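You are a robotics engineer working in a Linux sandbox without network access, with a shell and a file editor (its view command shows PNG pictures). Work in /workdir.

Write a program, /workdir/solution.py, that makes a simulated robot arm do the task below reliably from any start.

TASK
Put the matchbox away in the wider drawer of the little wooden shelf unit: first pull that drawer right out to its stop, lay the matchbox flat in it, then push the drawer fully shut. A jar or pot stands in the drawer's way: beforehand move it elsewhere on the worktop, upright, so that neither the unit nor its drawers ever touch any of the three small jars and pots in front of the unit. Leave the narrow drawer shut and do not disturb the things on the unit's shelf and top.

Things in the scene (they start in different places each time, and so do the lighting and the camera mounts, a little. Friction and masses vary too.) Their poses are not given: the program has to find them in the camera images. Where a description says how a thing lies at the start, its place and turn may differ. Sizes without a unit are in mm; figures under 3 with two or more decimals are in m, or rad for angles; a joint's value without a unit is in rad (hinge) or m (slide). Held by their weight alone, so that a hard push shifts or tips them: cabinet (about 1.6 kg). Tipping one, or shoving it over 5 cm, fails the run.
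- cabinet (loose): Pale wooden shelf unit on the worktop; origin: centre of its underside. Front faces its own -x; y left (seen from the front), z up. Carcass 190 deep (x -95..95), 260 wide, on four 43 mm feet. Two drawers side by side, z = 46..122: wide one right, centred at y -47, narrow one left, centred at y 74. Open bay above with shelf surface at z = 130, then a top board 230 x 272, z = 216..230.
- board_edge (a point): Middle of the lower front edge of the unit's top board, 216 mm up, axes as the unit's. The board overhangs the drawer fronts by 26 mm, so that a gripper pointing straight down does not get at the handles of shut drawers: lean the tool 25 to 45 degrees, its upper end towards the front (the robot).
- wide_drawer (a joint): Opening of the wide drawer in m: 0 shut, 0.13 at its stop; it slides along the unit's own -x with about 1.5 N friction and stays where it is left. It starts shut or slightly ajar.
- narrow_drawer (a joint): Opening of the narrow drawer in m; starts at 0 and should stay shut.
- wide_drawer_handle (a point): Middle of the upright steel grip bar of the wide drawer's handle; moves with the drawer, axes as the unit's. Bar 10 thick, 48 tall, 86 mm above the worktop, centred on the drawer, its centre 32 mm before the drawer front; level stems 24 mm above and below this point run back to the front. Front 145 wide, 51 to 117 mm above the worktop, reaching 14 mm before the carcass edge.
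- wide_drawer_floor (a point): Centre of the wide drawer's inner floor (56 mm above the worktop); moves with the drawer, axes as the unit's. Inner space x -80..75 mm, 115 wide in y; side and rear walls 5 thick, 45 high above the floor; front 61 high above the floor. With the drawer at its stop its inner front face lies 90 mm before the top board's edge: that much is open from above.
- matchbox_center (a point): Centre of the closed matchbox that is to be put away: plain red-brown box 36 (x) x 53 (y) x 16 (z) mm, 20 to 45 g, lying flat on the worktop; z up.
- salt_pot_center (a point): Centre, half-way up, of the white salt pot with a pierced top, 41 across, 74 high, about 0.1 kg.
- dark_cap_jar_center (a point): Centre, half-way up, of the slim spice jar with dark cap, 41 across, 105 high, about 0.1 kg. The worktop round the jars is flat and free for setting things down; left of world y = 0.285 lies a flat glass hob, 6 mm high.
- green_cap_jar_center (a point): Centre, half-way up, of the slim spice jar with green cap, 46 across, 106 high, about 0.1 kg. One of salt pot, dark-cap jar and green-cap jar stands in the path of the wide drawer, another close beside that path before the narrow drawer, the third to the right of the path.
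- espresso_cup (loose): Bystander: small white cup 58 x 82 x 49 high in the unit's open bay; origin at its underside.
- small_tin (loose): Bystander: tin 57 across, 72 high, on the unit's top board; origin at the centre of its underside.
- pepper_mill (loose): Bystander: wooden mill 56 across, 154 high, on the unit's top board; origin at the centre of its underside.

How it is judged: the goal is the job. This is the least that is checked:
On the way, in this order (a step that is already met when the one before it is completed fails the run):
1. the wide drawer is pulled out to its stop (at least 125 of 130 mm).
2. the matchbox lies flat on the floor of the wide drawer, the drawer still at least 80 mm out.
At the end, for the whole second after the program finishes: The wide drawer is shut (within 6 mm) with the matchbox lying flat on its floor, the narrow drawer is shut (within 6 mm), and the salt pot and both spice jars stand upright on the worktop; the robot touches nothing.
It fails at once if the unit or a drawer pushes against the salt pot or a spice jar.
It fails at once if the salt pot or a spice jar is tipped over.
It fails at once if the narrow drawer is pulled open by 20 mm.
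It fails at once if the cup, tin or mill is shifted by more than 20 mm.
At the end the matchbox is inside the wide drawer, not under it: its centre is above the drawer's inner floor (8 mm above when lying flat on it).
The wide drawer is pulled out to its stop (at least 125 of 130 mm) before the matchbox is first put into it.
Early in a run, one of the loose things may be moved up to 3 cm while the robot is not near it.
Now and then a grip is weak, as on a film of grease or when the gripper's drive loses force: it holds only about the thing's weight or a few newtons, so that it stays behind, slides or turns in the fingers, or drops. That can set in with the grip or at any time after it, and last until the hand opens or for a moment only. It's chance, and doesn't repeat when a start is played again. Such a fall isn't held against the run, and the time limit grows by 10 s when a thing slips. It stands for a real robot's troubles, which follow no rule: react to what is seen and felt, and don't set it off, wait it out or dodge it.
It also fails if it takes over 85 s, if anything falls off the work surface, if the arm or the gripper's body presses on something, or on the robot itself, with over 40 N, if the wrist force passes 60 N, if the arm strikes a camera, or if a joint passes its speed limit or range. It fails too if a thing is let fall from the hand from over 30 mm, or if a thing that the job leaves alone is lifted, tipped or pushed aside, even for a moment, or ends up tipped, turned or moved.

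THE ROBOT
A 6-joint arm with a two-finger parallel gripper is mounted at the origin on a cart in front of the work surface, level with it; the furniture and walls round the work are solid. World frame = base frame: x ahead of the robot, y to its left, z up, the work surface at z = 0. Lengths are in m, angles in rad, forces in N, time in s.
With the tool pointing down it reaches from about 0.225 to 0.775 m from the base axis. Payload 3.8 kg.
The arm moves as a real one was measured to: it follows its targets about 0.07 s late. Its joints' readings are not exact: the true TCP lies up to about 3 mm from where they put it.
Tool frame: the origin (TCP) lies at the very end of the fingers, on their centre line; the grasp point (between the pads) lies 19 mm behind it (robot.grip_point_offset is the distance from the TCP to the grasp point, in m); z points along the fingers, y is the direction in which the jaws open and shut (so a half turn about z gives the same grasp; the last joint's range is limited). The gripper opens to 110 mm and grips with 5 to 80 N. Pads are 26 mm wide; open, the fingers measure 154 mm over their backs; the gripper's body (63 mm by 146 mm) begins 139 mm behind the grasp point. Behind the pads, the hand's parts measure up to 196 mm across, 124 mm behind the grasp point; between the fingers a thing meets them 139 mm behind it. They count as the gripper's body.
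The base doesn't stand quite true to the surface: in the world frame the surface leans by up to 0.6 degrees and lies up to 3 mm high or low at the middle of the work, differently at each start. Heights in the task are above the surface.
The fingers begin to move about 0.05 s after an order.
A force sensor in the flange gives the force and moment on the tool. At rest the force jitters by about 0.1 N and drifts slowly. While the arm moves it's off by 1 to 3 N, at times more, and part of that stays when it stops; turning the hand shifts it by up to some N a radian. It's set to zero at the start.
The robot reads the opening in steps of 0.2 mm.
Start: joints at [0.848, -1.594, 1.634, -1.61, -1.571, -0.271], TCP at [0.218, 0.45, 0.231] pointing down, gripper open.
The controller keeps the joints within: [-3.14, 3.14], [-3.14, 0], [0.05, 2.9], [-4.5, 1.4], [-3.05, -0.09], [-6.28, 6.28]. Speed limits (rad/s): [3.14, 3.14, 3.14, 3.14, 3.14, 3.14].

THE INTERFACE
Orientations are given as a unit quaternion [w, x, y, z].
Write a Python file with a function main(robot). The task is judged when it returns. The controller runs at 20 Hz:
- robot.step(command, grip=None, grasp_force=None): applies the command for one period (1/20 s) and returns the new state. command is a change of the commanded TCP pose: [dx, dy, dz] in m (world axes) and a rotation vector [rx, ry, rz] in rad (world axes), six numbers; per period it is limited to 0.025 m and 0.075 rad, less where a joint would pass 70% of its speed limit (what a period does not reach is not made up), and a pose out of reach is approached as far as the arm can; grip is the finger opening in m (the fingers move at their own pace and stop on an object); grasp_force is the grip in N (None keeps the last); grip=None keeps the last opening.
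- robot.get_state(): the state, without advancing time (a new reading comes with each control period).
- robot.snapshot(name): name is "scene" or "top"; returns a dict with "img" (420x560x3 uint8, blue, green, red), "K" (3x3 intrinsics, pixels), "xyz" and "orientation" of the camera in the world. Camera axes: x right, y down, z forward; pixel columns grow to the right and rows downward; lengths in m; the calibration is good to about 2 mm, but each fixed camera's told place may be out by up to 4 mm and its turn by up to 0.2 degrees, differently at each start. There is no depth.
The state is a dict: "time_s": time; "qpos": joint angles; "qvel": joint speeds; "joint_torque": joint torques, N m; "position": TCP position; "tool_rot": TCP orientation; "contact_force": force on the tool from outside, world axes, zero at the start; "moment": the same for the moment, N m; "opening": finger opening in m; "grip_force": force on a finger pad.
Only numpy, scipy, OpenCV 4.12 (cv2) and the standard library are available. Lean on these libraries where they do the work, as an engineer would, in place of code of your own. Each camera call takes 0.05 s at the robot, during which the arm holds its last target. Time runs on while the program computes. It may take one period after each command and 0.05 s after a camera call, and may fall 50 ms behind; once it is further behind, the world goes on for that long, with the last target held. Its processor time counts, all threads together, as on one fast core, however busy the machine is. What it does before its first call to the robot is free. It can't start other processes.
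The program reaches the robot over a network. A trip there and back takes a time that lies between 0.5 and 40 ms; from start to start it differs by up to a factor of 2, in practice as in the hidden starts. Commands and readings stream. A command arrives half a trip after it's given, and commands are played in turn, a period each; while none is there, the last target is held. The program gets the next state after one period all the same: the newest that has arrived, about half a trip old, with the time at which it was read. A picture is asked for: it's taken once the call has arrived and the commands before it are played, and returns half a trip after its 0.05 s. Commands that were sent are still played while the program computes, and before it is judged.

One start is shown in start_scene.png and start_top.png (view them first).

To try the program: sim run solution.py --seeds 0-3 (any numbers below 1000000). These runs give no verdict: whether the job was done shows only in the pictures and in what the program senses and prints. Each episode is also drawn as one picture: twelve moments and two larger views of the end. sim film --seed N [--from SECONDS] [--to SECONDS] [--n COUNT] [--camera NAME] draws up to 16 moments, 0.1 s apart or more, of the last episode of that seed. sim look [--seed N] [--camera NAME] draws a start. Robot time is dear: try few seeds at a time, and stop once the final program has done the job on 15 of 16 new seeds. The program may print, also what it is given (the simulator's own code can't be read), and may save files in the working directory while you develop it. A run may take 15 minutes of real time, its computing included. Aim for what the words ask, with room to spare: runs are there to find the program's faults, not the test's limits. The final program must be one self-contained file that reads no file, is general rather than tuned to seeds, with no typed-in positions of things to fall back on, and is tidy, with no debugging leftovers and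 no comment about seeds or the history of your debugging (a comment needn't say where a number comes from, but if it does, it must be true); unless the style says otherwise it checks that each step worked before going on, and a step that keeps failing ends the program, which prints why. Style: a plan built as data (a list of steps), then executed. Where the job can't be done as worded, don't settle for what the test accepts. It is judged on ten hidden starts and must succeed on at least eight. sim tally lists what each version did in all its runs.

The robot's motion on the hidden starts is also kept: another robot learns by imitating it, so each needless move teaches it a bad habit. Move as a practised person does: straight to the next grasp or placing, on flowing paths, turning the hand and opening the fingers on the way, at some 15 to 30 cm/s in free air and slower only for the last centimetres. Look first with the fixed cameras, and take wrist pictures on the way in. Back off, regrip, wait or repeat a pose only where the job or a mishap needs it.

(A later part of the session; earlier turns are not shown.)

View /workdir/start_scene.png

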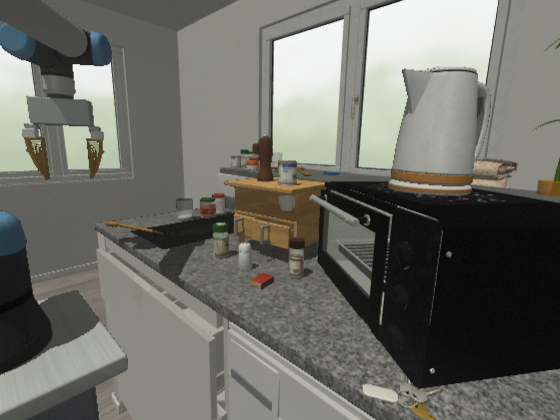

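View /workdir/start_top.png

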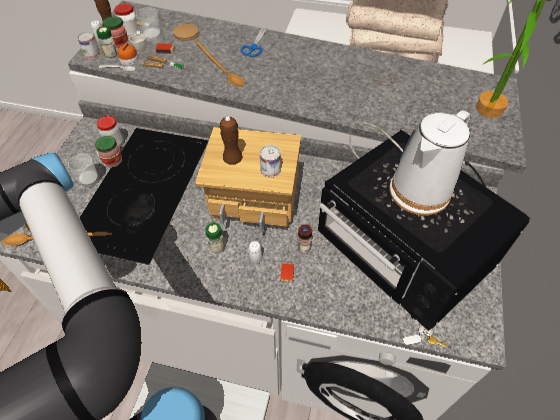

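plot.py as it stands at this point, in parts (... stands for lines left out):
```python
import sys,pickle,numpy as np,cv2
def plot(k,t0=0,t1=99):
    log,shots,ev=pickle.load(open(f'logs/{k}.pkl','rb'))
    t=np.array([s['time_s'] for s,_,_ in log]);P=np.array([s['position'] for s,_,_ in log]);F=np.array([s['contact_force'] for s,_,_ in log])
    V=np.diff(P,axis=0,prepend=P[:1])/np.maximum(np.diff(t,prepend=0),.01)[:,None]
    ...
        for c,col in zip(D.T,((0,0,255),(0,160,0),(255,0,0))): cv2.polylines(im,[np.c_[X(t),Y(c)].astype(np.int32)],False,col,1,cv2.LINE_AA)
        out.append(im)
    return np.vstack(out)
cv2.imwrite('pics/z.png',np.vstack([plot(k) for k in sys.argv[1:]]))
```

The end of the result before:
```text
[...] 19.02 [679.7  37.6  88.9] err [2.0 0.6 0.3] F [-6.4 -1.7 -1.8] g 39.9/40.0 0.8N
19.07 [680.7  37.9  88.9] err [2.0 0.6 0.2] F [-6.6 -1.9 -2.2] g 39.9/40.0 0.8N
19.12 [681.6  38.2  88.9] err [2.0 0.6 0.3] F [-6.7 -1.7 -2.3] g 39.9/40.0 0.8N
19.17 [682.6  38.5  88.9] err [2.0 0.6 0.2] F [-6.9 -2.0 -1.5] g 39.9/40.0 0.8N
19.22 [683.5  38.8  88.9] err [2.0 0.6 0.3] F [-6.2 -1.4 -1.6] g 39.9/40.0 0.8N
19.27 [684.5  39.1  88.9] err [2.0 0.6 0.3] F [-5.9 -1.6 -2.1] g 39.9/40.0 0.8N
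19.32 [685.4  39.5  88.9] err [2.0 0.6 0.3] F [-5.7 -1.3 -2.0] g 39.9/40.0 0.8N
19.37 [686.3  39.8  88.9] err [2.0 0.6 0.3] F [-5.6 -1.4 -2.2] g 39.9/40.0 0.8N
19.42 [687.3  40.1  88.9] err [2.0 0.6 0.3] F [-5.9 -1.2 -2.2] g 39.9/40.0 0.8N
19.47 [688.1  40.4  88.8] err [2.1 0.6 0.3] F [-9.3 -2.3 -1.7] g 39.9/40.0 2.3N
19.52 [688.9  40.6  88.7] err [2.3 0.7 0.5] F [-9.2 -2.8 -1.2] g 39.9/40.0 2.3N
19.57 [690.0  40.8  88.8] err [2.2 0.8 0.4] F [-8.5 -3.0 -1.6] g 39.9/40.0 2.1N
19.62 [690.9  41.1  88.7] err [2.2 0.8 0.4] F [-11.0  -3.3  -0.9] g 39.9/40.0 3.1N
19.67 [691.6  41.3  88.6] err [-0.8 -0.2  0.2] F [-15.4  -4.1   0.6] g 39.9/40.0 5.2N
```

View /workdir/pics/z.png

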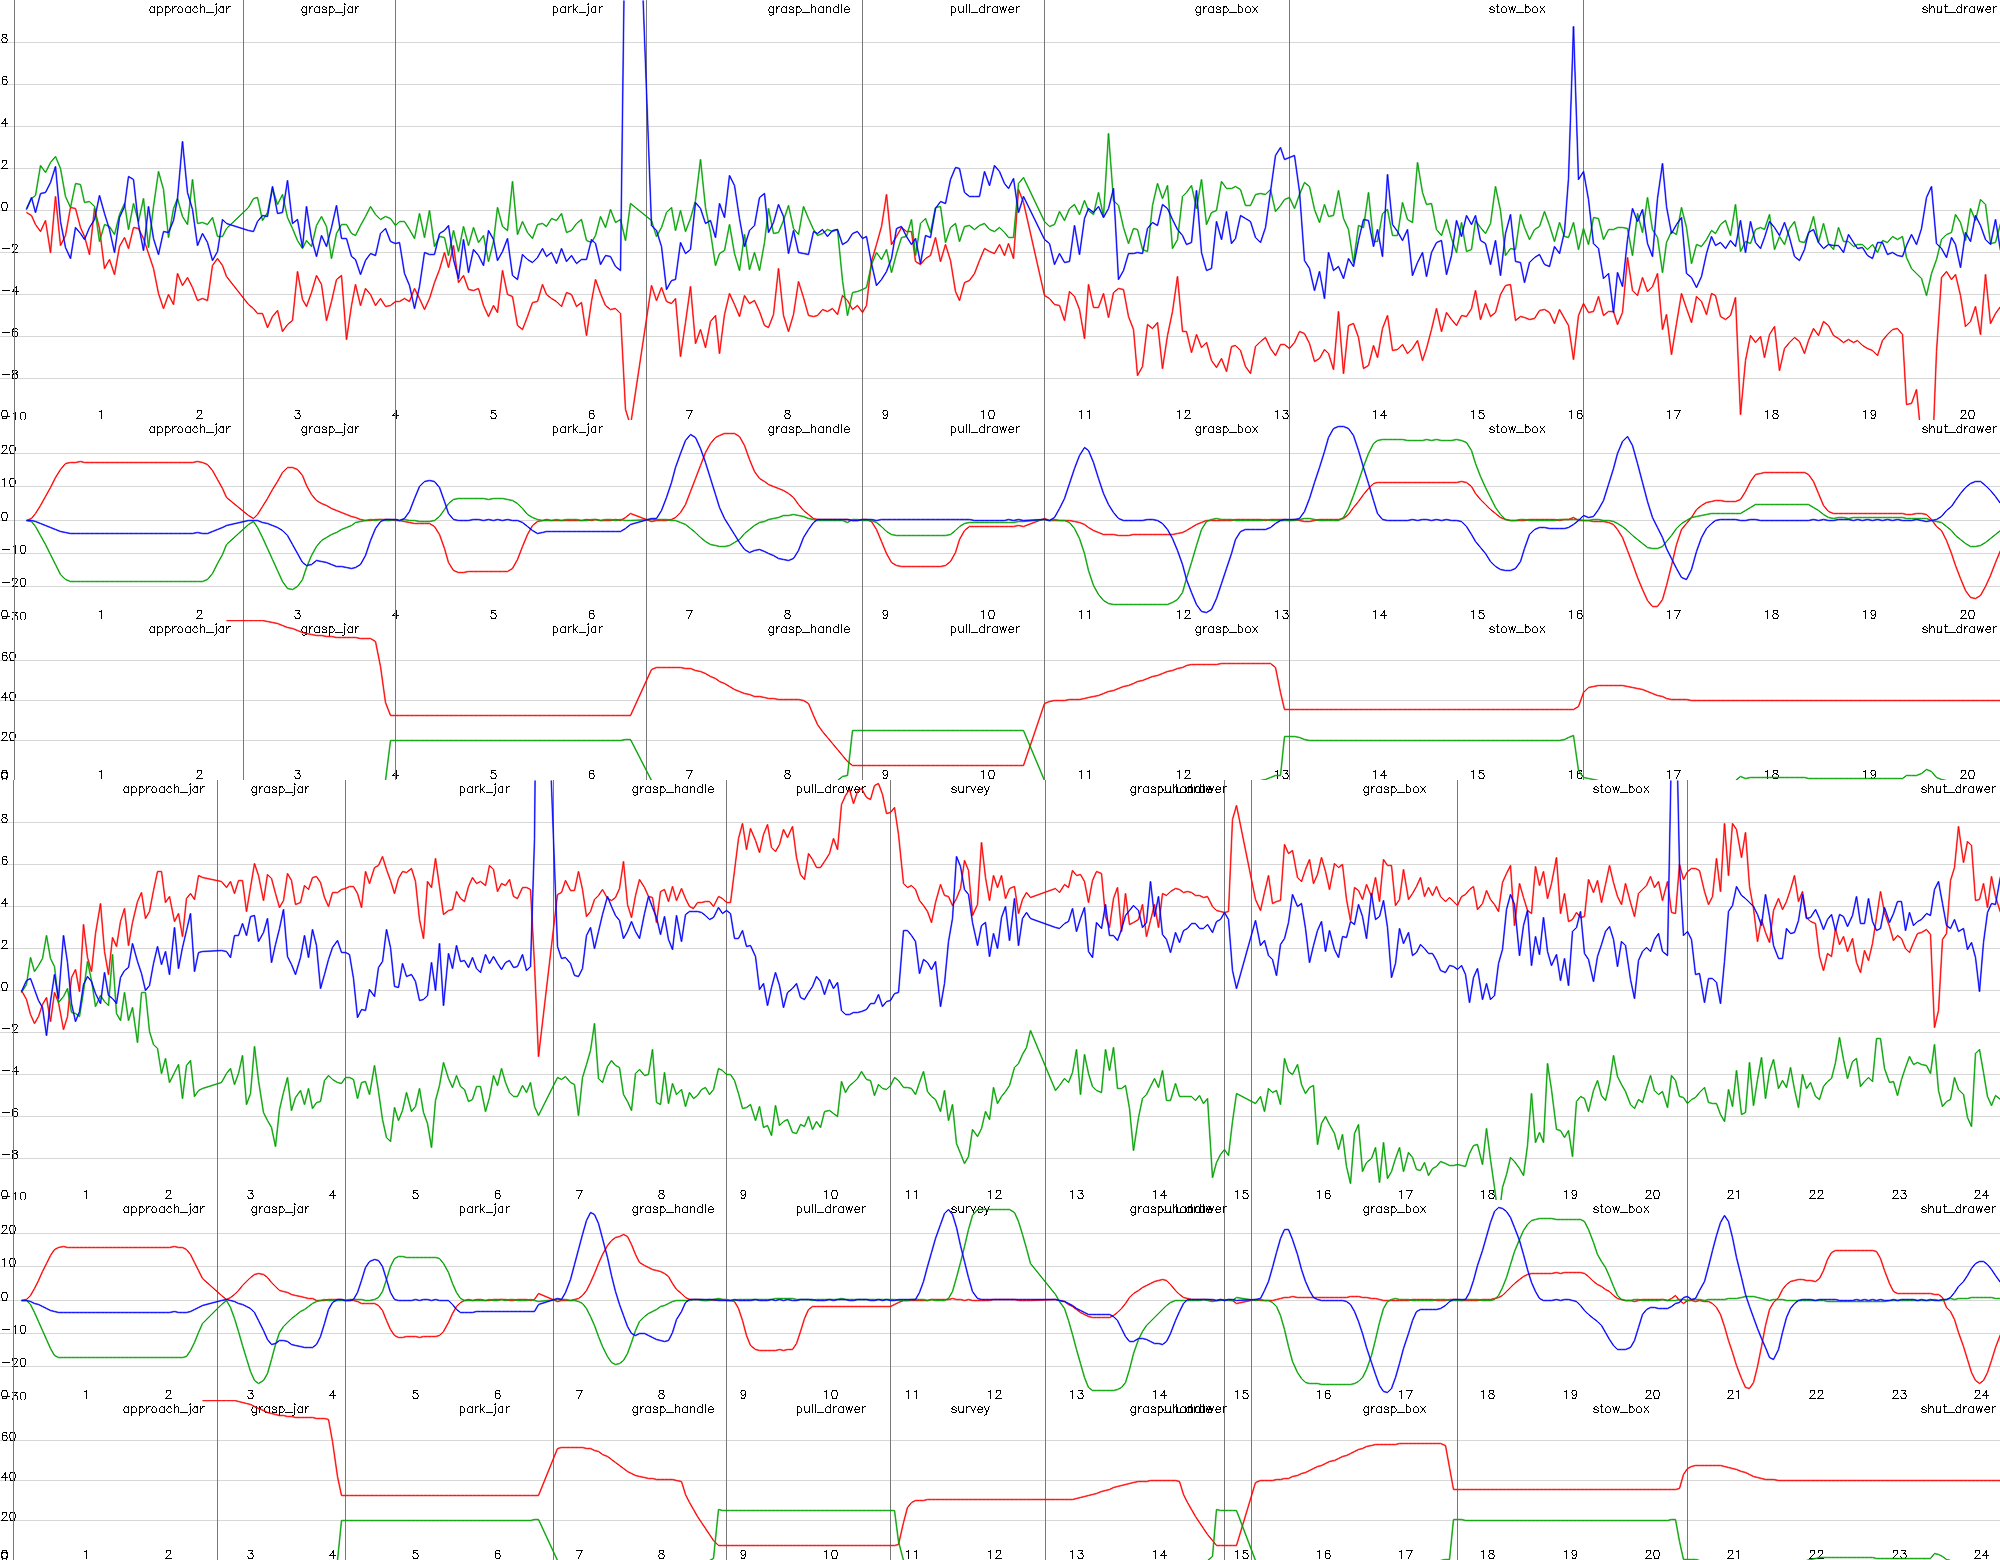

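```bash
cd /workdir; sim tally; cat > shots.py <<'E'
import sys,pickle
exec(open('solution.py').read())
rows=[]
for k in sys.argv[1:]:
    log,shots,ev=pickle.load(open(f'logs/{k}.pkl','rb'));ims={'top':[],'scene':[]}
    for n,s,st in shots[2:]:
        a=Arm.__new__(Arm);a.state=st;v=View(s);v.mask_out(a.rods())
        im=cv2.resize(v.image.astype(np.uint8),(400,400*v.image.shape[0]//v.image.shape[1]),interpolation=cv2.INTER_CUBIC)
        c,_=cv2.findContours(cv2.resize(v.hidden,im.shape[1::-1]).round().astype(np.uint8),cv2.RETR_LIST,1);cv2.drawContours(im,c,-1,(255,0,255))
        cv2.putText(im,'%s %.1f'%(k,st['time_s']),(5,20),0,.6,(0,255,255),2);ims[n].append(im)
    for n in ims: rows.append(np.hstack((ims[n]+[ims[n][0]*0]*5)[:5]))
cv2.imwrite('pics/z.png',np.vstack(rows))
E
python3 shots.py 0 1; python3 dump.py 1 8.4 9.0 9.6 10.4 23.3 23.7
```

View /workdir/pics/z.png

```text
version 1, grab.py: 1 runs, on seeds 0; peak wrist force 0 N, highest fall 0 mm, largest shift of a thing to be left alone 0 mm
version 2, grab.py: 11 runs, on seeds 1-11; peak wrist force 0 N, highest fall 0 mm, largest shift of a thing to be left alone 0 mm
version 3, dev.py: 2 runs, on seeds 0-1; peak wrist force 24 N, highest fall 0 mm, largest shift of a thing to be left alone 12 mm
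The program as it stands hasn't run.
8.43 [606.0  -5.5  74.8] err [ 0.0 -0.0  0.1] F [ 3.9 -5.2  3.7] g 25.1/18.0 0.0N
8.48 [606.0  -5.5  74.8] err [ 0.0 -0.0  0.1] F [ 4.2 -5.0  3.8] g 21.9/15.0 0.0N
8.53 [606.0  -5.5  74.9] err [-0.0 -0.0  0.0] F [ 4.2 -4.7  3.7] g 19.0/12.0 0.0N
8.58 [606.0  -5.5  74.9] err [ 0.0 -0.0  0.0] F [ 4.2 -4.7  3.6] g 15.8/9.0 0.0N
8.63 [606.0  -5.5  74.9] err [-0.0 -0.0  0.0] F [ 4.2 -5.0  3.4] g 12.9/6.0 0.0N
8.68 [606.0  -5.5  74.9] err [ 0.0 -0.0  0.0] F [ 4.0 -4.8  3.4] g 9.9/0.0 0.5N
8.73 [606.0  -5.3  74.9] err [-0.0 -0.2  0.0] F [ 4.5 -3.8  3.9] g 7.4/0.0 25.5N
8.78 [606.0  -5.3  74.9] err [-0.0 -0.2  0.0] F [ 4.4 -3.9  3.6] g 7.4/0.0 25.0N
8.83 [606.0  -5.3  74.9] err [-0.0 -0.2  0.0] F [ 4.2 -4.0  3.8] g 7.4/0.0 25.0N
8.88 [606.0  -5.3  74.9] err [-1.1 -0.2  0.0] F [ 4.2 -4.0  3.6] g 7.4/0.0 25.0N
8.93 [605.8  -5.4  74.9] err [-4.3 -0.0 -0.0] F [ 5.7 -4.3  2.4] g 7.4/0.0 25.0N
8.98 [604.5  -5.4  74.8] err [-8.6  0.0  0.0] F [ 7.2 -4.9  2.5] g 7.4/0.0 25.0N
9.63 [514.4  -3.8  74.7] err [-12.0   0.3   0.2] F [ 7.8 -6.8  0.1] g 7.4/0.0 25.0N
9.68 [507.9  -3.7  74.7] err [-7.9  0.2  0.2] F [ 6.3 -6.8  0.3] g 7.4/0.0 25.0N
9.73 [503.2  -3.5  74.7] err [-4.2  0.1  0.2] F [ 5.5 -6.4 -0.3] g 7.4/0.0 25.0N
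9.78 [500.5  -3.5  74.7] err [-2.4  0.1  0.2] F [ 5.3 -6.5 -0.5] g 7.4/0.0 25.0N
9.83 [499.0  -3.5  74.7] err [-2.0  0.1  0.2] F [ 6.5 -6.0 -0.1] g 7.4/0.0 25.0N
9.88 [498.0  -3.5  74.8] err [-2.0  0.1  0.1] F [ 6.2 -6.6  0.2] g 7.4/0.0 25.0N
9.93 [497.0  -3.5  74.8] err [-2.0  0.1  0.1] F [ 5.9 -6.3  0.7] g 7.4/0.0 25.0N
9.98 [496.0  -3.5  74.7] err [-2.0  0.1  0.2] F [ 5.8 -6.5  0.4] g 7.4/0.0 25.0N
10.03 [495.0  -3.4  74.7] err [-2.0  0.1  0.2] F [ 6.1 -5.8 -0.2] g 7.4/0.0 25.0N
10.08 [494.0  -3.4  74.7] err [-2.0  0.1  0.2] F [ 6.5 -5.7  0.5] g 7.4/0.0 25.0N
10.13 [493.0  -3.4  74.7] err [-2.0  0.1  0.2] F [ 7.2 -5.9  0.0] g 7.4/0.0 25.0N
10.18 [492.0  -3.4  74.7] err [-2.0  0.1  0.2] F [ 6.7 -6.0  0.3] g 7.4/0.0 25.0N
10.23 [491.1  -3.2  74.7] err [-2.1 -0.1  0.2] F [ 8.8 -4.3 -1.0] g 7.4/0.0 25.0N
10.28 [490.1  -3.1  74.8] err [-2.1 -0.1  0.1] F [ 9.3 -4.9 -1.2] g 7.4/0.0 25.0N
10.33 [489.1  -3.1  74.8] err [-2.1 -0.2  0.1] F [ 9.6 -4.6 -1.2] g 7.4/0.0 25.0N
10.38 [488.1  -3.0  74.7] err [-2.1 -0.2  0.2] F [ 8.9 -4.4 -1.1] g 7.4/0.0 25.0N
23.32 [614.4  -4.8  91.9] err [ 2.2 -0.2  0.1] F [ 2.7 -3.4  3.3] g 39.9/40.0 0.8N
23.38 [615.4  -4.8  91.9] err [ 2.2 -0.2  0.1] F [ 2.7 -3.5  3.4] g 39.9/40.0 0.8N
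23.43 [616.4  -4.8  91.9] err [ 2.2 -0.2  0.1] F [ 2.9 -3.6  3.6] g 39.9/40.0 0.8N
23.48 [617.4  -4.9  92.0] err [ 2.2 -0.2  0.1] F [ 2.6 -4.0  3.5] g 39.9/40.0 0.9N
23.52 [618.3  -4.9  91.8] err [ 2.3 -0.3  0.2] F [-1.8 -2.6  4.8] g 39.9/40.0 3.2N
23.57 [619.1  -4.9  91.7] err [-0.9  0.1  0.1] F [-1.0 -4.8  5.1] g 39.9/40.0 2.9N
23.62 [619.6  -5.1  91.8] err [-2.4  0.2  0.4] F [ 2.4 -5.5  4.1] g 39.9/40.0 1.9N
23.68 [618.5  -5.0  91.9] err [-4.4  0.2  1.6] F [ 2.7 -5.3  3.1] g 39.9/40.0 0.2N
```

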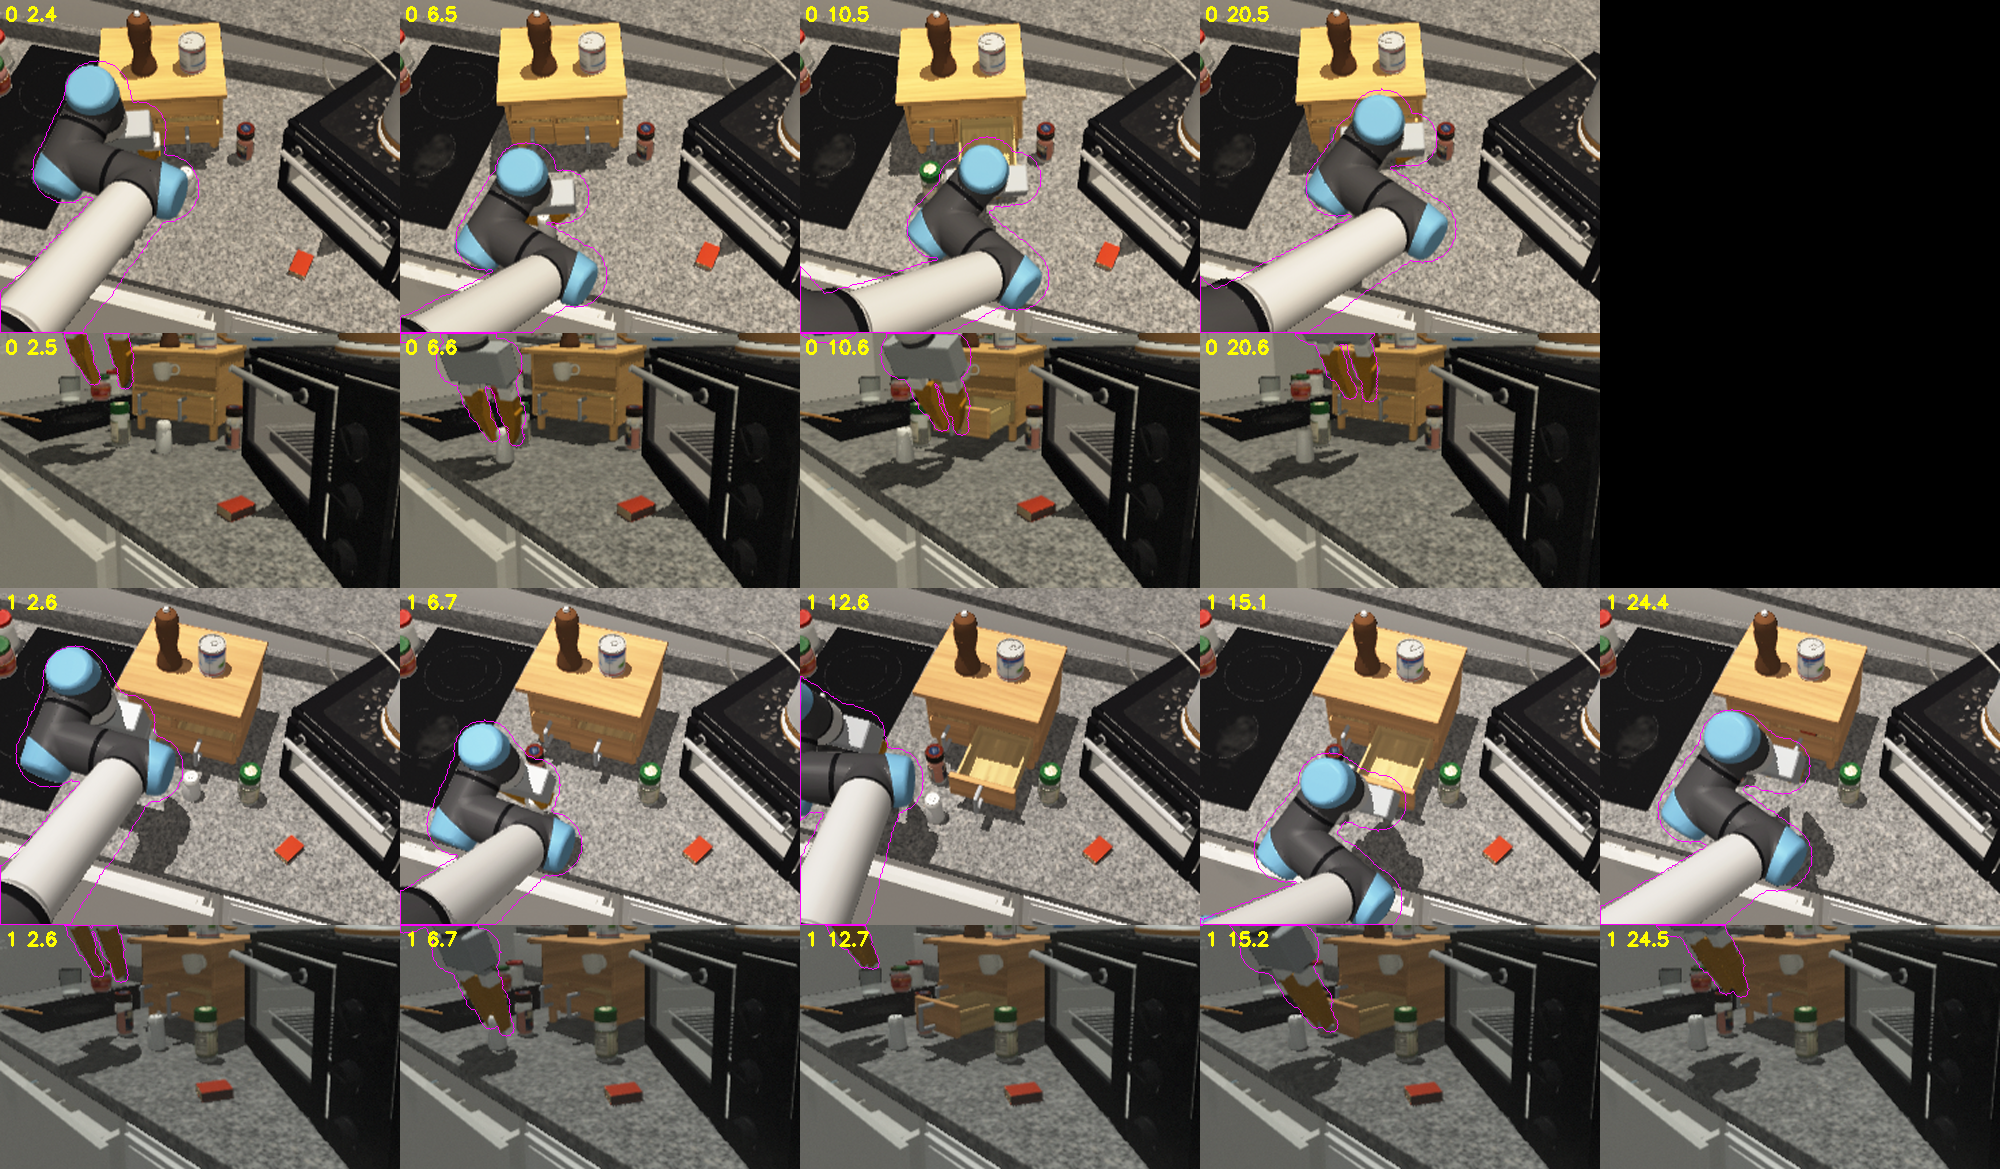

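```bash
cd /workdir; python3 - <<'E'
s=open('p_vis.py').read()
def rep(a,b):
    global s
    assert s.count(a)==1,(s.count(a),a)
    s=s.replace(a,b)
rep('''        for image in self.maps.values():
            image *= 1 - self.hidden

''','''        for image in self.maps.values():
            image[self.hidden > 0] = np.nan

    def portrait(self, points):
        """The part of the picture that the points span, and its corner."""
        pixels = self.project(points)
        (u0, v0), (u1, v1) = np.maximum(pixels.min(0) - 1, 0).astype(int), (pixels.max(0) + 3).astype(int)
        return np.log(self.image[v0:v1, u0:u1] + 20), (u0, v0)

    def still_shows(self, portrait, reach=14):
        """Whether a portrait taken earlier still fits best in the same place."""
        part, (u, v) = portrait
        u0, v0 = max(u - reach, 0), max(v - reach, 0)
        around = np.log(self.image[v0:v + part.shape[0] + reach, u0:u + part.shape[1] + reach] + 20)
        best = cv2.minMaxLoc(cv2.matchTemplate(around, part, cv2.TM_CCOEFF_NORMED))[3]
        return np.hypot(u0 + best[0] - u, v0 + best[1] - v) < 1.2


def seen_mean(values):
    """Mean along the last axis, to which hidden samples add nothing."""
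    return np.nansum(values, axis=-1) / values.shape[-1]

''')
rep('"""Blank out the robot, given as rods (end, end, radius)."""','"""Mark as unknown what the robot hides; it is given as rods (end, end, radius)."""')
rep('contrast = (inner - outer).mean(1)','contrast = seen_mean(inner - outer)')
rep('''    return sum(view.sample(colour, placed(poses, np.array([m[1:] for m in kind.marks if m[0] == colour]))).sum(1)
               for colour in {m[0] for m in kind.marks}) / len(kind.marks)''','''    return seen_mean(np.hstack([
        view.sample(colour, placed(poses, np.array([mark[1:] for mark in marks])))
        for colour, marks in groupby(kind.marks, key=lambda mark: mark[0])]))''')
rep('2 * (view.read(wood, inner) - view.read(wood, outer)).mean()','2 * seen_mean(view.read(wood, inner) - view.read(wood, outer))')
rep('0.5 * (beside - view.read(wood, pixels)).mean(1)','0.5 * seen_mean(beside - view.read(wood, pixels))')
rep('''    shift = best_shift(lambda s: (scene.read(wood, inner + s[:, None]) - scene.read(wood, outer + s[:, None])).mean(1), 6)''',
'''    shift = best_shift(
        lambda s: seen_mean(scene.read(wood, inner + s[:, None]) - scene.read(wood, outer + s[:, None])), 6)''')
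s=s.replace('top, scene,','top, side,').replace('mark_score(scene,','mark_score(side,').replace('(top, scene)','(top, side)').replace('outline(scene,','outline(side,').replace('scene.maps','side.maps').replace('scene.read','side.read').replace('scene.origin','side.origin').replace('scene.matrix','side.matrix').replace('scene_weight','side_weight')
open('p_vis.py','w').write(s)

s=open('p_head.py').read()
rep('import product','import groupby, product')
open('p_head.py','w').write(s)

s=open('p_mot.py').read()
s=s[:s.index('\n\nclass Touch')]
rep('CREEP = 0.02','CREEP = 0.015')
rep('''        self.forces = [np.array(self.state["contact_force"])]
''','''        self.readings = [self.state]
''')
rep('''    def force(self, count=1):
        return np.mean(self.forces[-count:], axis=0)
''','''    @property
    def pad_force(self):
        return self.state["grip_force"]

    def force(self, count=1):
        """Mean of the latest wrist forces."""
        return np.mean([state["contact_force"] for state in self.readings[-count:]], axis=0)

    def rise(self, key, count=1):
        """How far the latest readings lie above those just before them."""
        values = [state[key] for state in self.readings[-count - 8:]]
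        return np.mean(values[-count:], axis=0) - np.median(values[:-count], axis=0)
''')
rep('''        self.forces.append(np.array(self.state["contact_force"]))
''','''        self.readings.append(self.state)

    def halt(self, offset=0.0, gap=None):
        """Drop what is left of a move: aim at where the hand is, or just beside that."""
        self.send(shifted(self.pose, self.position + offset - self.pose[:3], gap))
''')
rep('''            if tick > 2 and abs(self.gap - before) < 0.0005:''','''            if abs(self.gap - before) < 0.0005 and (tick > 3 or self.pad_force > 0.8 * force):''')
rep('''    def release(self, gap):
        """Start to open the jaws."""
        self.send(shifted(self.pose, 0.0, gap=gap))

''','')
rep('''            if self.gap > self.pose[5] - 0.004:''','''            if self.gap > self.pose[5] - 0.005:''')
open('p_mot.py','w').write(s)

s=open('p_plan.py').read()
rep('''    level: float = 0.0
''','''    level: float = 0.0          # height of the worktop
    sideways: float = 0.0       # how far left of its seen place the hand felt the handle
    portraits: dict = field(default_factory=dict)
''')
rep('(x, y, z + self.level)','(x, y + self.sideways, z + self.level)')
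rep('local = to_local(self.unit, points)\n        (x0','local = to_local(self.unit, points) - (0, self.sideways, 0)\n        (x0')
i=s.index('# ---------------------------------------------------------------- the steps')
j=s.index('# ---------------------------------------------------------------- the plan')
s=s[:i]+'''# ---------------------------------------------------------------- the steps

JAR_LEAN, HANDLE_LEAN = np.radians(20), np.radians(28)
JAR_GRIP_DEPTH, JAR_LIFT = 0.026, 0.036
HANDLE_GAP, BAR_THICKNESS = 0.040, 0.010
OVER_THINGS = 0.145
UP = np.array([0.0, 0.0, 1.0])


class Job:
    """The actions of the plan's steps, and what they share."""

    def __init__(self, robot):
        self.robot, self.arm, self.scene = robot, Arm(robot), Scene()
        self.jar = None
        self.held_width = 0.0

    # Looking

    def views(self, names=("top", "scene")):
        views = [View(self.robot.snapshot(name), self.scene.corrections[name]) for name in names]
        self.arm.state = self.robot.get_state()
        rods = self.arm.rods()
        for view in views:
            view.mask_out(rods)
        return views

    def survey(self):
        """Find everything, with the arm out of the way."""
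        scene = self.scene
        top, side = self.views()
        unit = find_unit(top, scene.unit)
        if unit is None:
            raise StepFailed("the shelf unit is not to be seen")
        if scene.unit is None:
            scene.corrections, scene.level = reconcile(top, side, unit)
            top.origin += scene.corrections["top"]
            side.origin += scene.corrections["scene"]
            unit += scene.corrections["top"]
        scene.unit = unit
        scene.opening = find_opening((top, side), unit, np.arange(0.0, TRAVEL + 0.001, 0.002))
        spots = grid(np.arange(*WORKTOP_X, 0.005), np.arange(*WORKTOP_Y, 0.005))
        spots = spots[box_distance(scene.local(spots), (*CARCASS[:2], (0, 0))) > 0.015]
        for kind in JARS:
            if kind in scene.jars and kind is not self.jar and top.hides(jar_surface(kind, scene.jars[kind])) > 0.1:
                continue
            spot = find_jar(top, side, kind, spots)
            if spot is None:
                raise StepFailed(f"the {kind.name} is not to be seen standing on the worktop")
            scene.jars[kind] = spot
        scene.portraits = {kind: side.portrait(jar_surface(kind, spot)) for kind, spot in scene.jars.items()}
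        self.locate_box(top)

    def locate_box(self, top):
        scene = self.scene
        inside = (*pulled(DRAWER_BODY, scene.opening)[:2], (0, 0))
        box = find_box(top, FLOOR_Z, lambda spot: box_distance(scene.local(spot), inside) == 0)
        scene.box_in_drawer = box is not None
        if box is None:
            box = find_box(top, 0.0, on_worktop)
        if box is None:
            raise StepFailed("the matchbox is not to be seen lying flat")
        scene.box = box

    def glance(self, drawer=False):
        """Bring up to date whatever the arm does not hide."""
        scene = self.scene
        top, side = self.views()
        unit = find_unit(top, scene.unit)
        if unit is None:
            raise StepFailed("the shelf unit is no longer to be seen")
        scene.unit = unit
        if drawer:
            scene.opening = find_opening((top, side), unit, np.arange(0.0, 0.041, 0.002))
        for kind, spot in scene.jars.items():
            if top.hides(jar_surface(kind, spot)) < 0.05:
                spot = find_jar(top, side, kind, spot + grid(*[np.arange(-0.04, 0.041, 0.004)] * 2))
                if spot is None:
                    raise StepFailed(f"the {kind.name} is no longer to be seen")
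                scene.jars[kind] = spot
        around = np.linspace(-0.03, 0.03, 5)
        if not scene.box_in_drawer and top.hides(to_world(scene.box, grid(around, around, (BOX_HEIGHT,)))) < 0.1:
            self.locate_box(top)

    # Shared moves

    def arc(self, goal, approach=UP):
        """Waypoints and corner radius of a clear path up, over the things and down to a pose."""
        start, scene = self.arm.pose, self.scene

        def clearance(poses):
            poses = np.array(poses)
            poses[poses[:, 5] == 0, 5] = self.held_width
            return scene.clearance(hand_points(poses))

        at_ends, best = clearance([start, goal]), None
        for height, blend in product((OVER_THINGS, OVER_THINGS + 0.03), (0.09, 0.06, 0.035)):
            height += scene.level
            waypoints = [goal]
            if goal[2] < height - 0.005:
                waypoints.insert(0, shifted(goal, approach * (height - goal[2]) / approach[2]))
            if start[2] < height - 0.005:
                waypoints.insert(0, shifted(start, UP * (height - start[2])))
            room = clearance(rounded([start, *waypoints], blend)[0][::8])
            if best is None or room > best[0]:
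                best = room, waypoints, blend
            if room > min(0.018, at_ends - 0.003):
                break
        if best[0] < min(0.003, at_ends - 0.002):
            raise StepFailed("there is no clear way for the hand")
        return best[1:]

    def go(self, goal, approach=UP, then=(), until=lambda: False):
        """Arc to a pose and carry straight on along the slow legs (pose, speed) in `then`.

        Returns True if `until` ended the move.
        """
        arm = self.arm
        waypoints, blend = self.arc(goal, approach)
        speeds = [FAST] * (len(waypoints) - 1) + [0.18 if goal[2] < OVER_THINGS - 0.02 else FAST]
        blends = [blend] * (len(waypoints) - 1) + [0.008] * len(then)

        def watch():
            if np.linalg.norm(arm.rise("contact_force")) > 25:
                arm.halt()
                raise StepFailed("the hand ran into something")
            return until()

        return arm.follow(waypoints + [pose for pose, _ in then], speeds + [speed for _, speed in then], blends, watch)

    def dropped(self):
        return self.arm.gap < self.held_width - 0.006

    def landed(self, below):
        """Whether the thing in hand has met a surface, with the hand lower than `below`."""
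        return self.arm.position[2] < below and self.arm.rise("contact_force")[2] > 3.0

    def step_aside(self):
        """After a mishap: let go, and take the hand up and out of the cameras' way."""
        arm, scene = self.arm, self.scene
        arm.send(shifted(arm.pose, 0.0, max(arm.pose[5], arm.gap + 0.012)))
        arm.await_open()
        lookout = np.r_[scene.at_unit(-0.27, 0.19, 0.18), scene.unit[2], HANDLE_LEAN, max(arm.pose[5], HANDLE_GAP)]
        rise = [shifted(arm.pose, UP * (0.17 - arm.pose[2]))] if arm.pose[2] < 0.16 else []
        arm.follow(rise + [lookout], blend=0.04)

    # Clearing the drawer's path

    def grasp_jar(self):
        arm, scene = self.arm, self.scene
        kind = self.jar = scene.blocker()
        tip = np.r_[scene.jars[kind], scene.level + kind.height - JAR_GRIP_DEPTH] + 0.003 * scene.inward
        goal = np.r_[tip, scene.unit[2], JAR_LEAN, 2 * kind.radius + 0.03]
        self.go(shifted(goal, UP * (scene.level + OVER_THINGS - goal[2])))
        side, = self.views(["scene"])
        for other, spot in scene.jars.items():
            if side.hides(jar_surface(other, spot)) < 0.1 and not side.still_shows(scene.portraits[other]):
                raise StepFailed(f"the {other.name} has been moved")
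        self.go(goal)
        self.held_width = arm.grasp(12.0)
        if not 0.025 < self.held_width < 2 * kind.radius + 0.006:
            raise StepFailed(f"the fingers missed the {kind.name}")

    def parking_route(self):
        """The shortest clear way for the jar in hand to a free spot, as offsets from its place."""
        scene, kind = self.scene, self.jar
        here = scene.jars[kind]
        others = np.array([spot for other, spot in scene.jars.items() if other is not kind])
        spots = here + grid(*[np.arange(-0.3, 0.3, 0.01)] * 2)
        x, y, _ = scene.local(spots).T
        free = (on_worktop(spots, 0.045) & (x < -0.19) & (y > DRAWER_Y)
                & (scene.beside_path(spots) > kind.radius + 0.028)
                & (np.linalg.norm(spots - scene.box[:2], axis=1) > 0.15)
                & (np.linalg.norm(spots[:, None] - others, axis=2).min(1) > 0.085))
        start, corner = -0.004 * scene.inward[:2], -0.1 * scene.inward[:2]
        routes = [np.array([start, *via, spot - here]) for spot in spots[free] for via in ([], [corner])]
        routes.sort(key=lambda route: np.linalg.norm(np.diff(route, axis=0), axis=1).sum())
        for route in routes:
            if min(rod_distance(others - here, a, b).min() for a, b in zip(route, route[1:])) < 0.07:
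                continue
            waypoints = [shifted(self.arm.pose, np.r_[offset, JAR_LIFT], self.held_width) for offset in route]
            released = shifted(waypoints[-1], -JAR_LIFT * UP, self.held_width + 0.024)
            poses = np.vstack([rounded(waypoints, 0.04)[0][::15], released])
            if scene.clearance(hand_points(poses), but=kind) > 0.015:
                return route
        raise StepFailed(f"there is no free spot for the {kind.name}")

    def park_jar(self):
        """Carry the jar just above the worktop and set it down by feel."""
        arm, scene, kind = self.arm, self.scene, self.jar
        route = self.parking_route()
        carry = [shifted(arm.pose, np.r_[offset, JAR_LIFT]) for offset in route]
        lower = [shifted(carry[-1], -depth * UP) for depth in (JAR_LIFT - 0.003, JAR_LIFT + 0.008)]
        below = carry[-1][2] - 0.004
        arrived = lambda: np.linalg.norm(arm.position[:2] - carry[-1][:2]) < 0.005
        stopped = arm.follow(carry + lower, [0.12] + [0.17] * (len(carry) - 1) + [0.06, 0.012],
                             [0.01] + [0.04] * (len(carry) - 2) + [0.012, 0.002],
                             until=lambda: self.dropped() or arrived() and self.landed(below))
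        if self.dropped():
            raise StepFailed(f"the {kind.name} slipped from the fingers")
        if not stopped:
            raise StepFailed(f"the {kind.name} did not meet the worktop")
        arm.halt(0.0005 * UP, gap=self.held_width + 0.024)
        scene.jars[kind] = scene.jars[kind] + route[-1]
        self.glance(drawer=True)
        arm.await_open()
        self.jar = None

    # The drawer

    def grasp_handle(self):
        """Close on the bar, giving way to the finger that meets it first, so as not to shift the unit."""
        arm, scene = self.arm, self.scene
        if scene.blocker() is not None:
            raise StepFailed(f"the {scene.blocker().name} stands in the drawer's way")
        bar = scene.at_unit(HANDLE_X - scene.opening, DRAWER_Y, HANDLE_Z)
        goal = np.r_[bar, scene.unit[2], HANDLE_LEAN, 0.032]
        ahead, left = attitude(goal).apply(UP), turn(scene.unit[2])[:, 1]
        goal[:3] += (self.robot.grip_point_offset - 0.004) * ahead
        self.go(goal, -ahead)
        for gap in np.arange(0.024, 0.0, -0.002):
            arm.send(shifted(arm.pose, 0.0, gap))
            if arm.pad_force > 0.6:
                give = np.sign(arm.rise("contact_force") @ left) * max(arm.gap + 0.001 - BAR_THICKNESS, 0.0) / 2
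                arm.send(shifted(arm.pose, give * left))
                scene.sideways += give
                break
        self.held_width = arm.grasp(20.0)
        if not 0.004 < self.held_width < 0.016:
            raise StepFailed("the fingers missed the handle")

    def pull_drawer(self):
        """The stop shows as a rise in the pull, or else by the unit starting to come along."""
        arm, scene = self.arm, self.scene
        start, inward, to_go, at_rest = arm.pose, scene.inward, TRAVEL - scene.opening, arm.force(3)
        unit_before = scene.unit

        def at_stop():
            return ((start[:3] - arm.position) @ inward > to_go - 0.003
                    and (arm.force(2) - at_rest) @ inward > 3.3 and arm.rise("contact_force", 2) @ inward > 1.5)

        slow, end = (shifted(start, -inward * max(distance, 0.0005)) for distance in (to_go - 0.006, to_go + 0.007))
        felt = arm.follow([slow, end], [0.15, CREEP], 0.001, until=lambda: at_stop() or arm.gap < 0.003)
        if arm.gap < 0.003:
            raise StepFailed("the handle slipped from the fingers")
        arm.halt(gap=HANDLE_GAP)
        scene.opening = TRAVEL
        self.glance()
        arm.await_open()
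        if not felt and (unit_before - scene.unit)[:2] @ inward[:2] < 0.0015:
            raise StepFailed("the drawer did not come to its stop")

    def shut_drawer(self):
        """Push on the drawer's front with a fingertip on either side of the handle."""
        arm, scene = self.arm, self.scene

        def pushing(opening):
            x = DRAWER_FRONT[0][0] - opening - PAD_HALF_WIDTH * np.cos(HANDLE_LEAN)
            return np.r_[scene.at_unit(x, DRAWER_Y, HANDLE_Z + 0.004), scene.unit[2], HANDLE_LEAN, HANDLE_GAP]

        def at_stop():
            return (pushing(0.007)[:3] - arm.position) @ scene.inward < 0 and arm.rise("grip_force") > 0.6

        legs = [(scene.opening - 0.004, 0.06), (0.007, 0.15), (-0.012, CREEP)]
        felt = self.go(pushing(scene.opening + 0.02), until=at_stop,
                       then=[(pushing(min(opening, scene.opening)), speed) for opening, speed in legs])
        arm.halt()
        arm.follow([shifted(arm.pose, -back * scene.inward + up * UP) for back, up in ((0.04, 0.01), (0.10, 0.06))])
        self.glance(drawer=True)
        if not felt or scene.opening > 0.006:
            raise StepFailed("the drawer is not shut")

    # The matchbox

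    def box_grasp(self):
        """Hand pose and width of a grasp: across the box if there is room, leaning as far as is needed."""
        scene, best = self.scene, None
        for quarter, lean in product(range(-2, 3), np.radians((20, 26, 32, 38))):
            yaw = wrap(scene.box[2], np.pi) + quarter * np.pi / 2
            width = BOX_LENGTH if quarter % 2 else BOX_WIDTH
            if abs(yaw) > np.radians(100):
                continue
            tip = to_world((*scene.box[:2], yaw), (0.004, 0.0, scene.level + PAD_HALF_WIDTH * np.sin(lean)))
            pose = np.r_[tip, yaw, lean, width + 0.022]
            room = scene.clearance(hand_points([shifted(pose, z * UP) for z in np.arange(0.0, 0.11, 0.025)]))
            merit = min(room, 0.02) - 0.5 * width - 0.005 * lean - 0.001 * abs(yaw)
            if room > 0.003 and (best is None or merit > best[0]):
                best = merit, pose, width
        if best is None:
            raise StepFailed("the hand has no room to take the matchbox")
        return best[1:]

    def grasp_box(self):
        arm = self.arm
        goal, width = self.box_grasp()
        if self.go(shifted(goal, 0.008 * UP), then=[(shifted(goal, 0.001 * UP), 0.03)],
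                   until=lambda: arm.position[2] < 0.04 and arm.pad_force > 0.5):
            arm.halt(0.001 * UP)
        self.held_width = arm.grasp(15.0)
        if abs(self.held_width - width) > 0.005:
            raise StepFailed("the fingers missed the matchbox")

    def stow_box(self):
        """Lower the box to the drawer's floor, far enough in for the leaning fingers to clear the front."""
        arm, scene = self.arm, self.scene
        lean = arm.pose[4]
        depth = max(0.062, (DRAWER_FRONT[2][1] - FLOOR_Z) * np.tan(lean) + 0.028)
        tip = scene.at_unit(DRAWER_BODY[0][0] - scene.opening + depth, DRAWER_Y, FLOOR_Z)
        goal = np.r_[tip + (arm.pose[2] - scene.level) * UP, scene.unit[2], lean, 0.0]
        arrived = lambda: np.linalg.norm(arm.position[:2] - goal[:2]) < 0.005
        stopped = self.go(shifted(goal, 0.005 * UP), then=[(shifted(goal, -0.010 * UP), CREEP)],
                          until=lambda: self.dropped() or arrived() and self.landed(goal[2] + 0.008))
        if self.dropped():
            raise StepFailed("the matchbox slipped from the fingers")
        if not stopped:
            raise StepFailed("the matchbox did not meet the drawer's floor")
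        arm.halt(0.001 * UP, gap=min(self.held_width + 0.012, BOX_LENGTH + 0.005))
        arm.await_open()
        scene.box_in_drawer = True


'''+s[j:]
rep('''    Step("approach the jar", Job.approach_jar, path_blocked),
''','')
open('p_plan.py','w').write(s)
s=open('p_mot.py').read()
rep("if self.gap > self.pose[5] - 0.005:","if self.gap > self.pose[5] - 0.003:")
open('p_mot.py','w').write(s)
E
sh build.sh; cat > feas.py <<'E'
exec(open('solution.py').read())
j=Job.__new__(Job);j.scene=Scene(unit=np.array([.75,.1,0]),opening=.13,jars={JARS[0]:np.array([.61,-.08])})
for yaw in(-45,-20,0,20,35,50):
    print('yaw',yaw)
    for x in(.55,.52,.49,.46,.43):
        r=''
        for y in np.arange(-.08,-.31,-.03):
            j.scene.box=np.array([x,y,np.radians(yaw)])
            try: p,w=j.box_grasp(); r+=' %s%4.0f/%2.0f'%('L' if w>.04 else ' ',p[3]*57.3,p[4]*57.3)
            except StepFailed: r+='     ----'
        print(x,r)
E
python3 feas.py; sim run dev.py --seeds 2-5
```

```text
yaw -45
0.55  L  45/38     ----   -45/32   -45/38   -45/20   -45/26   -45/38     ----
0.52  L  45/20 L  45/32   -45/20   -45/20   -45/20   -45/20   -45/26   -45/38
0.49  L  45/20 L  45/20   -45/20   -45/20   -45/20   -45/20   -45/20   -45/26
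0.46    -45/32   -45/20   -45/20   -45/20   -45/20   -45/20   -45/20   -45/20
0.43    -45/20   -45/20   -45/20   -45/20   -45/20   -45/20   -45/20   -45/20
yaw -20
0.55      ----   -20/20   -20/26   -20/20   -20/26   -20/38     ----     ----
0.52  L  70/20   -20/20   -20/20   -20/20   -20/20   -20/20   -20/32   -20/38
0.49    -20/38   -20/20   -20/20   -20/20   -20/20   -20/20   -20/20   -20/26
0.46    -20/20   -20/20   -20/20   -20/20   -20/20   -20/20   -20/20   -20/20
0.43    -20/20   -20/20   -20/20   -20/20   -20/20   -20/20   -20/20   -20/20
yaw 0
0.55      ----     0/20     0/20     0/32     0/38     ----     ----     ----
0.52      0/38     0/26     0/20     0/20     0/26     0/38     0/38     ----
0.49      0/20     0/20     0/20     0/20     0/20     0/20     0/32     0/38
0.46      0/20     0/20     0/20     0/20     0/20     0/20     0/20     0/32
0.43      0/20     0/20     0/20     0/20     0/20     0/20     0/20     0/20
yaw 20
0.55     20/38    20/26    20/38    20/38 L -70/20 L -70/38     ----     ----
0.52     20/38    20/20    20/20    20/32    20/38 L -70/38 L -70/38     ----
0.49     20/20    20/20    20/20    20/20    20/26    20/38 L -70/38 L -70/38
0.46     20/20    20/20    20/20    20/20    20/20    20/20    20/38 L -70/32
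0.43     20/20    20/20    20/20    20/20    20/20    20/20    20/20    20/32
yaw 35
0.55     35/38    35/38     ----     ---- L -55/20 L -55/38     ----     ----
0.52     35/20    35/20    35/32 L -55/20 L -55/20 L -55/26 L -55/38 L -55/38
0.49     35/20    35/20    35/20    35/20    35/38 L -55/20 L -55/26 L -55/32
0.46     35/20    35/20    35/20    35/20    35/20    35/38 L -55/20 L -55/20
0.43     35/20    35/20    35/20    35/20    35/20    35/20    35/26    35/38
yaw 50
0.55      ----     ---- L -40/32 L -40/38 L -40/20 L -40/26 L -40/38     ----
0.52     50/20    50/20 L -40/20 L -40/20 L -40/20 L -40/20 L -40/26 L -40/38
0.49     50/20    50/20    50/20    50/38 L -40/20 L -40/20 L -40/20 L -40/20
0.46     50/20    50/20    50/20    50/20    50/26 L -40/20 L -40/20 L -40/20
0.43     50/20    50/20    50/20    50/20    50/20    50/20 L -40/20 L -40/20
seed 2: ran (19.33 s, 0.07 s of it while the program computed)
  peaks (forces smoothed over 0.04 s; joint_speed as a share of its limit): {'wrist_N': 8.63, 'joint_speed': 0.33}
  printed:
     0.14 survey         unit 702 94 0.4 op 10 | 575 -84, 501 23, 503 170 | box 463 -170 -181 gap 110.5
     3.55 grasp_jar      unit 702 94 0.4 op 10 | 575 -84, 501 23, 503 170 | box 463 -170 -181 gap 38.8
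     5.86 park_jar       unit 702 94 0.4 op 10 | 575 -84, 411 143, 503 170 | box 477 -160 180 gap 60.2
     7.81 grasp_handle   unit 702 94 0.4 op 10 | 575 -84, 411 143, 503 170 | box 477 -160 180 gap 7.6
     9.42 pull_drawer    unit 701 95 0.1 op 130 | 575 -84, 411 143, 503 170 | box 477 -160 180 gap 38.4
    11.72 grasp_box      unit 701 95 0.1 op 130 | 575 -84, 411 143, 503 170 | box 477 -160 180 gap 35.3
    14.02 stow_box       unit 701 95 0.1 op 130 | 575 -84, 411 143, 503 170 | box 477 -160 180 gap 46.2
    18.02 shut_drawer    unit 701 95 0.4 op 0 | 575 -84, 411 143, 503 170 | box 477 -160 180 gap 39.9
    The matchbox is put away.
    log 2
seed 3: ran (21.66 s, 0.1 s of it while the program computed)
  peaks (forces smoothed over 0.04 s; joint_speed as a share of its limit): {'wrist_N': 8.97, 'joint_speed': 0.29}
  printed:
     0.15 survey         unit 737 59 11.6 op 0 | 542 -38, 641 -136, 514 85 | box 479 -231 -143 gap 110.5
     3.83 grasp_jar      unit 737 59 11.6 op 0 | 542 -38, 641 -136, 514 85 | box 479 -231 -143 gap 42.9
     6.25 park_jar       unit 737 59 11.6 op 0 | 432 52, 641 -136, 514 85 | box 500 -240 -143 gap 64.4
     8.30 grasp_handle   unit 737 59 11.6 op 0 | 432 52, 641 -136, 514 85 | box 500 -240 -143 gap 7.4
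    10.52 pull_drawer    unit 729 56 11.2 op 130 | 432 52, 641 -136, 514 85 | box 500 -240 -143 gap 38.4
    13.22 grasp_box      unit 729 56 11.2 op 130 | 432 52, 641 -136, 514 85 | box 500 -240 -143 gap 52.3
    15.92 stow_box       unit 729 56 11.2 op 130 | 432 52, 641 -136, 514 85 | box 500 -240 -143 gap 56.4
    20.34 shut_drawer    unit 730 56 11.3 op 6 | 432 52, 641 -136, 514 85 | box 500 -240 -143 gap 39.9
    The matchbox is put away.
    log 4
seed 4: ran (21.49 s, 0.15 s of it while the program computed)
  peaks (forces smoothed over 0.04 s; joint_speed as a share of its limit): {'wrist_N': 7.44, 'joint_speed': 0.43}
  printed:
     0.14 survey         unit 761 82 0.3 op 8 | 562 164, 554 42, 642 -86 | box 493 -126 -150 gap 110.5
     3.61 grasp_jar      unit 761 82 0.3 op 8 | 562 164, 554 42, 642 -86 | box 493 -126 -150 gap 38.9
     5.71 park_jar       unit 761 82 0.3 op 8 | 562 164, 474 132, 642 -86 | box 511 -135 -150 gap 61.9
     7.66 grasp_handle   unit 761 82 0.3 op 8 | 562 164, 474 132, 642 -86 | box 511 -135 -150 gap 6.4
     9.16 pull_drawer    unit 759 82 0.1 op 130 | 562 164, 474 132, 642 -86 | box 511 -135 -150 gap 37.9
    11.41 grasp_box      unit 759 82 0.1 op 130 | 562 164, 474 132, 642 -86 | box 511 -135 -150 gap 35.6
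    13.86 stow_box       unit 759 82 0.1 op 130 | 562 164, 474 132, 642 -86 | box 511 -135 -150 gap 46.5
    18.52 shut_drawer    unit 759 82 0.5 op 0 | 562 164, 474 132, 642 -86 | box 511 -135 -150 gap 39.9
    'push the drawer shut' failed: the drawer is not shut
    20.12 survey         unit 760 82 -0.1 op 0 | 562 164, 476 131, 642 -86 | box 511 -135 -150 gap 52.0
    Giving up: the matchbox is not to be seen lying flat
    log 5
seed 5: ran (20.32 s, 0.12 s of it while the program computed)
  peaks (forces smoothed over 0.04 s; joint_speed as a share of its limit): {'wrist_N': 6.62, 'joint_speed': 0.44}
  printed:
     0.15 survey         unit 766 117 4.4 op 0 | 573 180, 562 43, 670 -58 | box 427 -123 -154 gap 110.5
     3.65 grasp_jar      unit 766 117 4.4 op 0 | 573 180, 562 43, 670 -58 | box 427 -123 -154 gap 38.8
     5.87 park_jar       unit 766 117 4.4 op 0 | 573 180, 472 143, 670 -59 | box 402 -112 -154 gap 60.2
     7.87 grasp_handle   unit 766 117 4.4 op 0 | 573 180, 472 143, 670 -59 | box 402 -112 -154 gap 7.3
     9.68 pull_drawer    unit 763 117 4.5 op 130 | 573 180, 472 143, 670 -59 | box 401 -112 -154 gap 38.4
    11.98 grasp_box      unit 763 117 4.5 op 130 | 573 180, 472 143, 670 -59 | box 401 -112 -154 gap 35.3
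    14.48 stow_box       unit 763 117 4.5 op 130 | 573 180, 472 143, 670 -59 | box 401 -112 -154 gap 46.0
    19.00 shut_drawer    unit 763 117 4.8 op 0 | 573 180, 472 143, 670 -59 | box 401 -112 -154 gap 39.9
    The matchbox is put away.
    log 3
seed 2 drawn, picture: /workdir/pics/film_18_2.png
seed 3 drawn, picture: /workdir/pics/film_18_3.png
seed 4 drawn, picture: /workdir/pics/film_18_4.png
seed 5 drawn, picture: /workdir/pics/film_18_5.png
4 run
```

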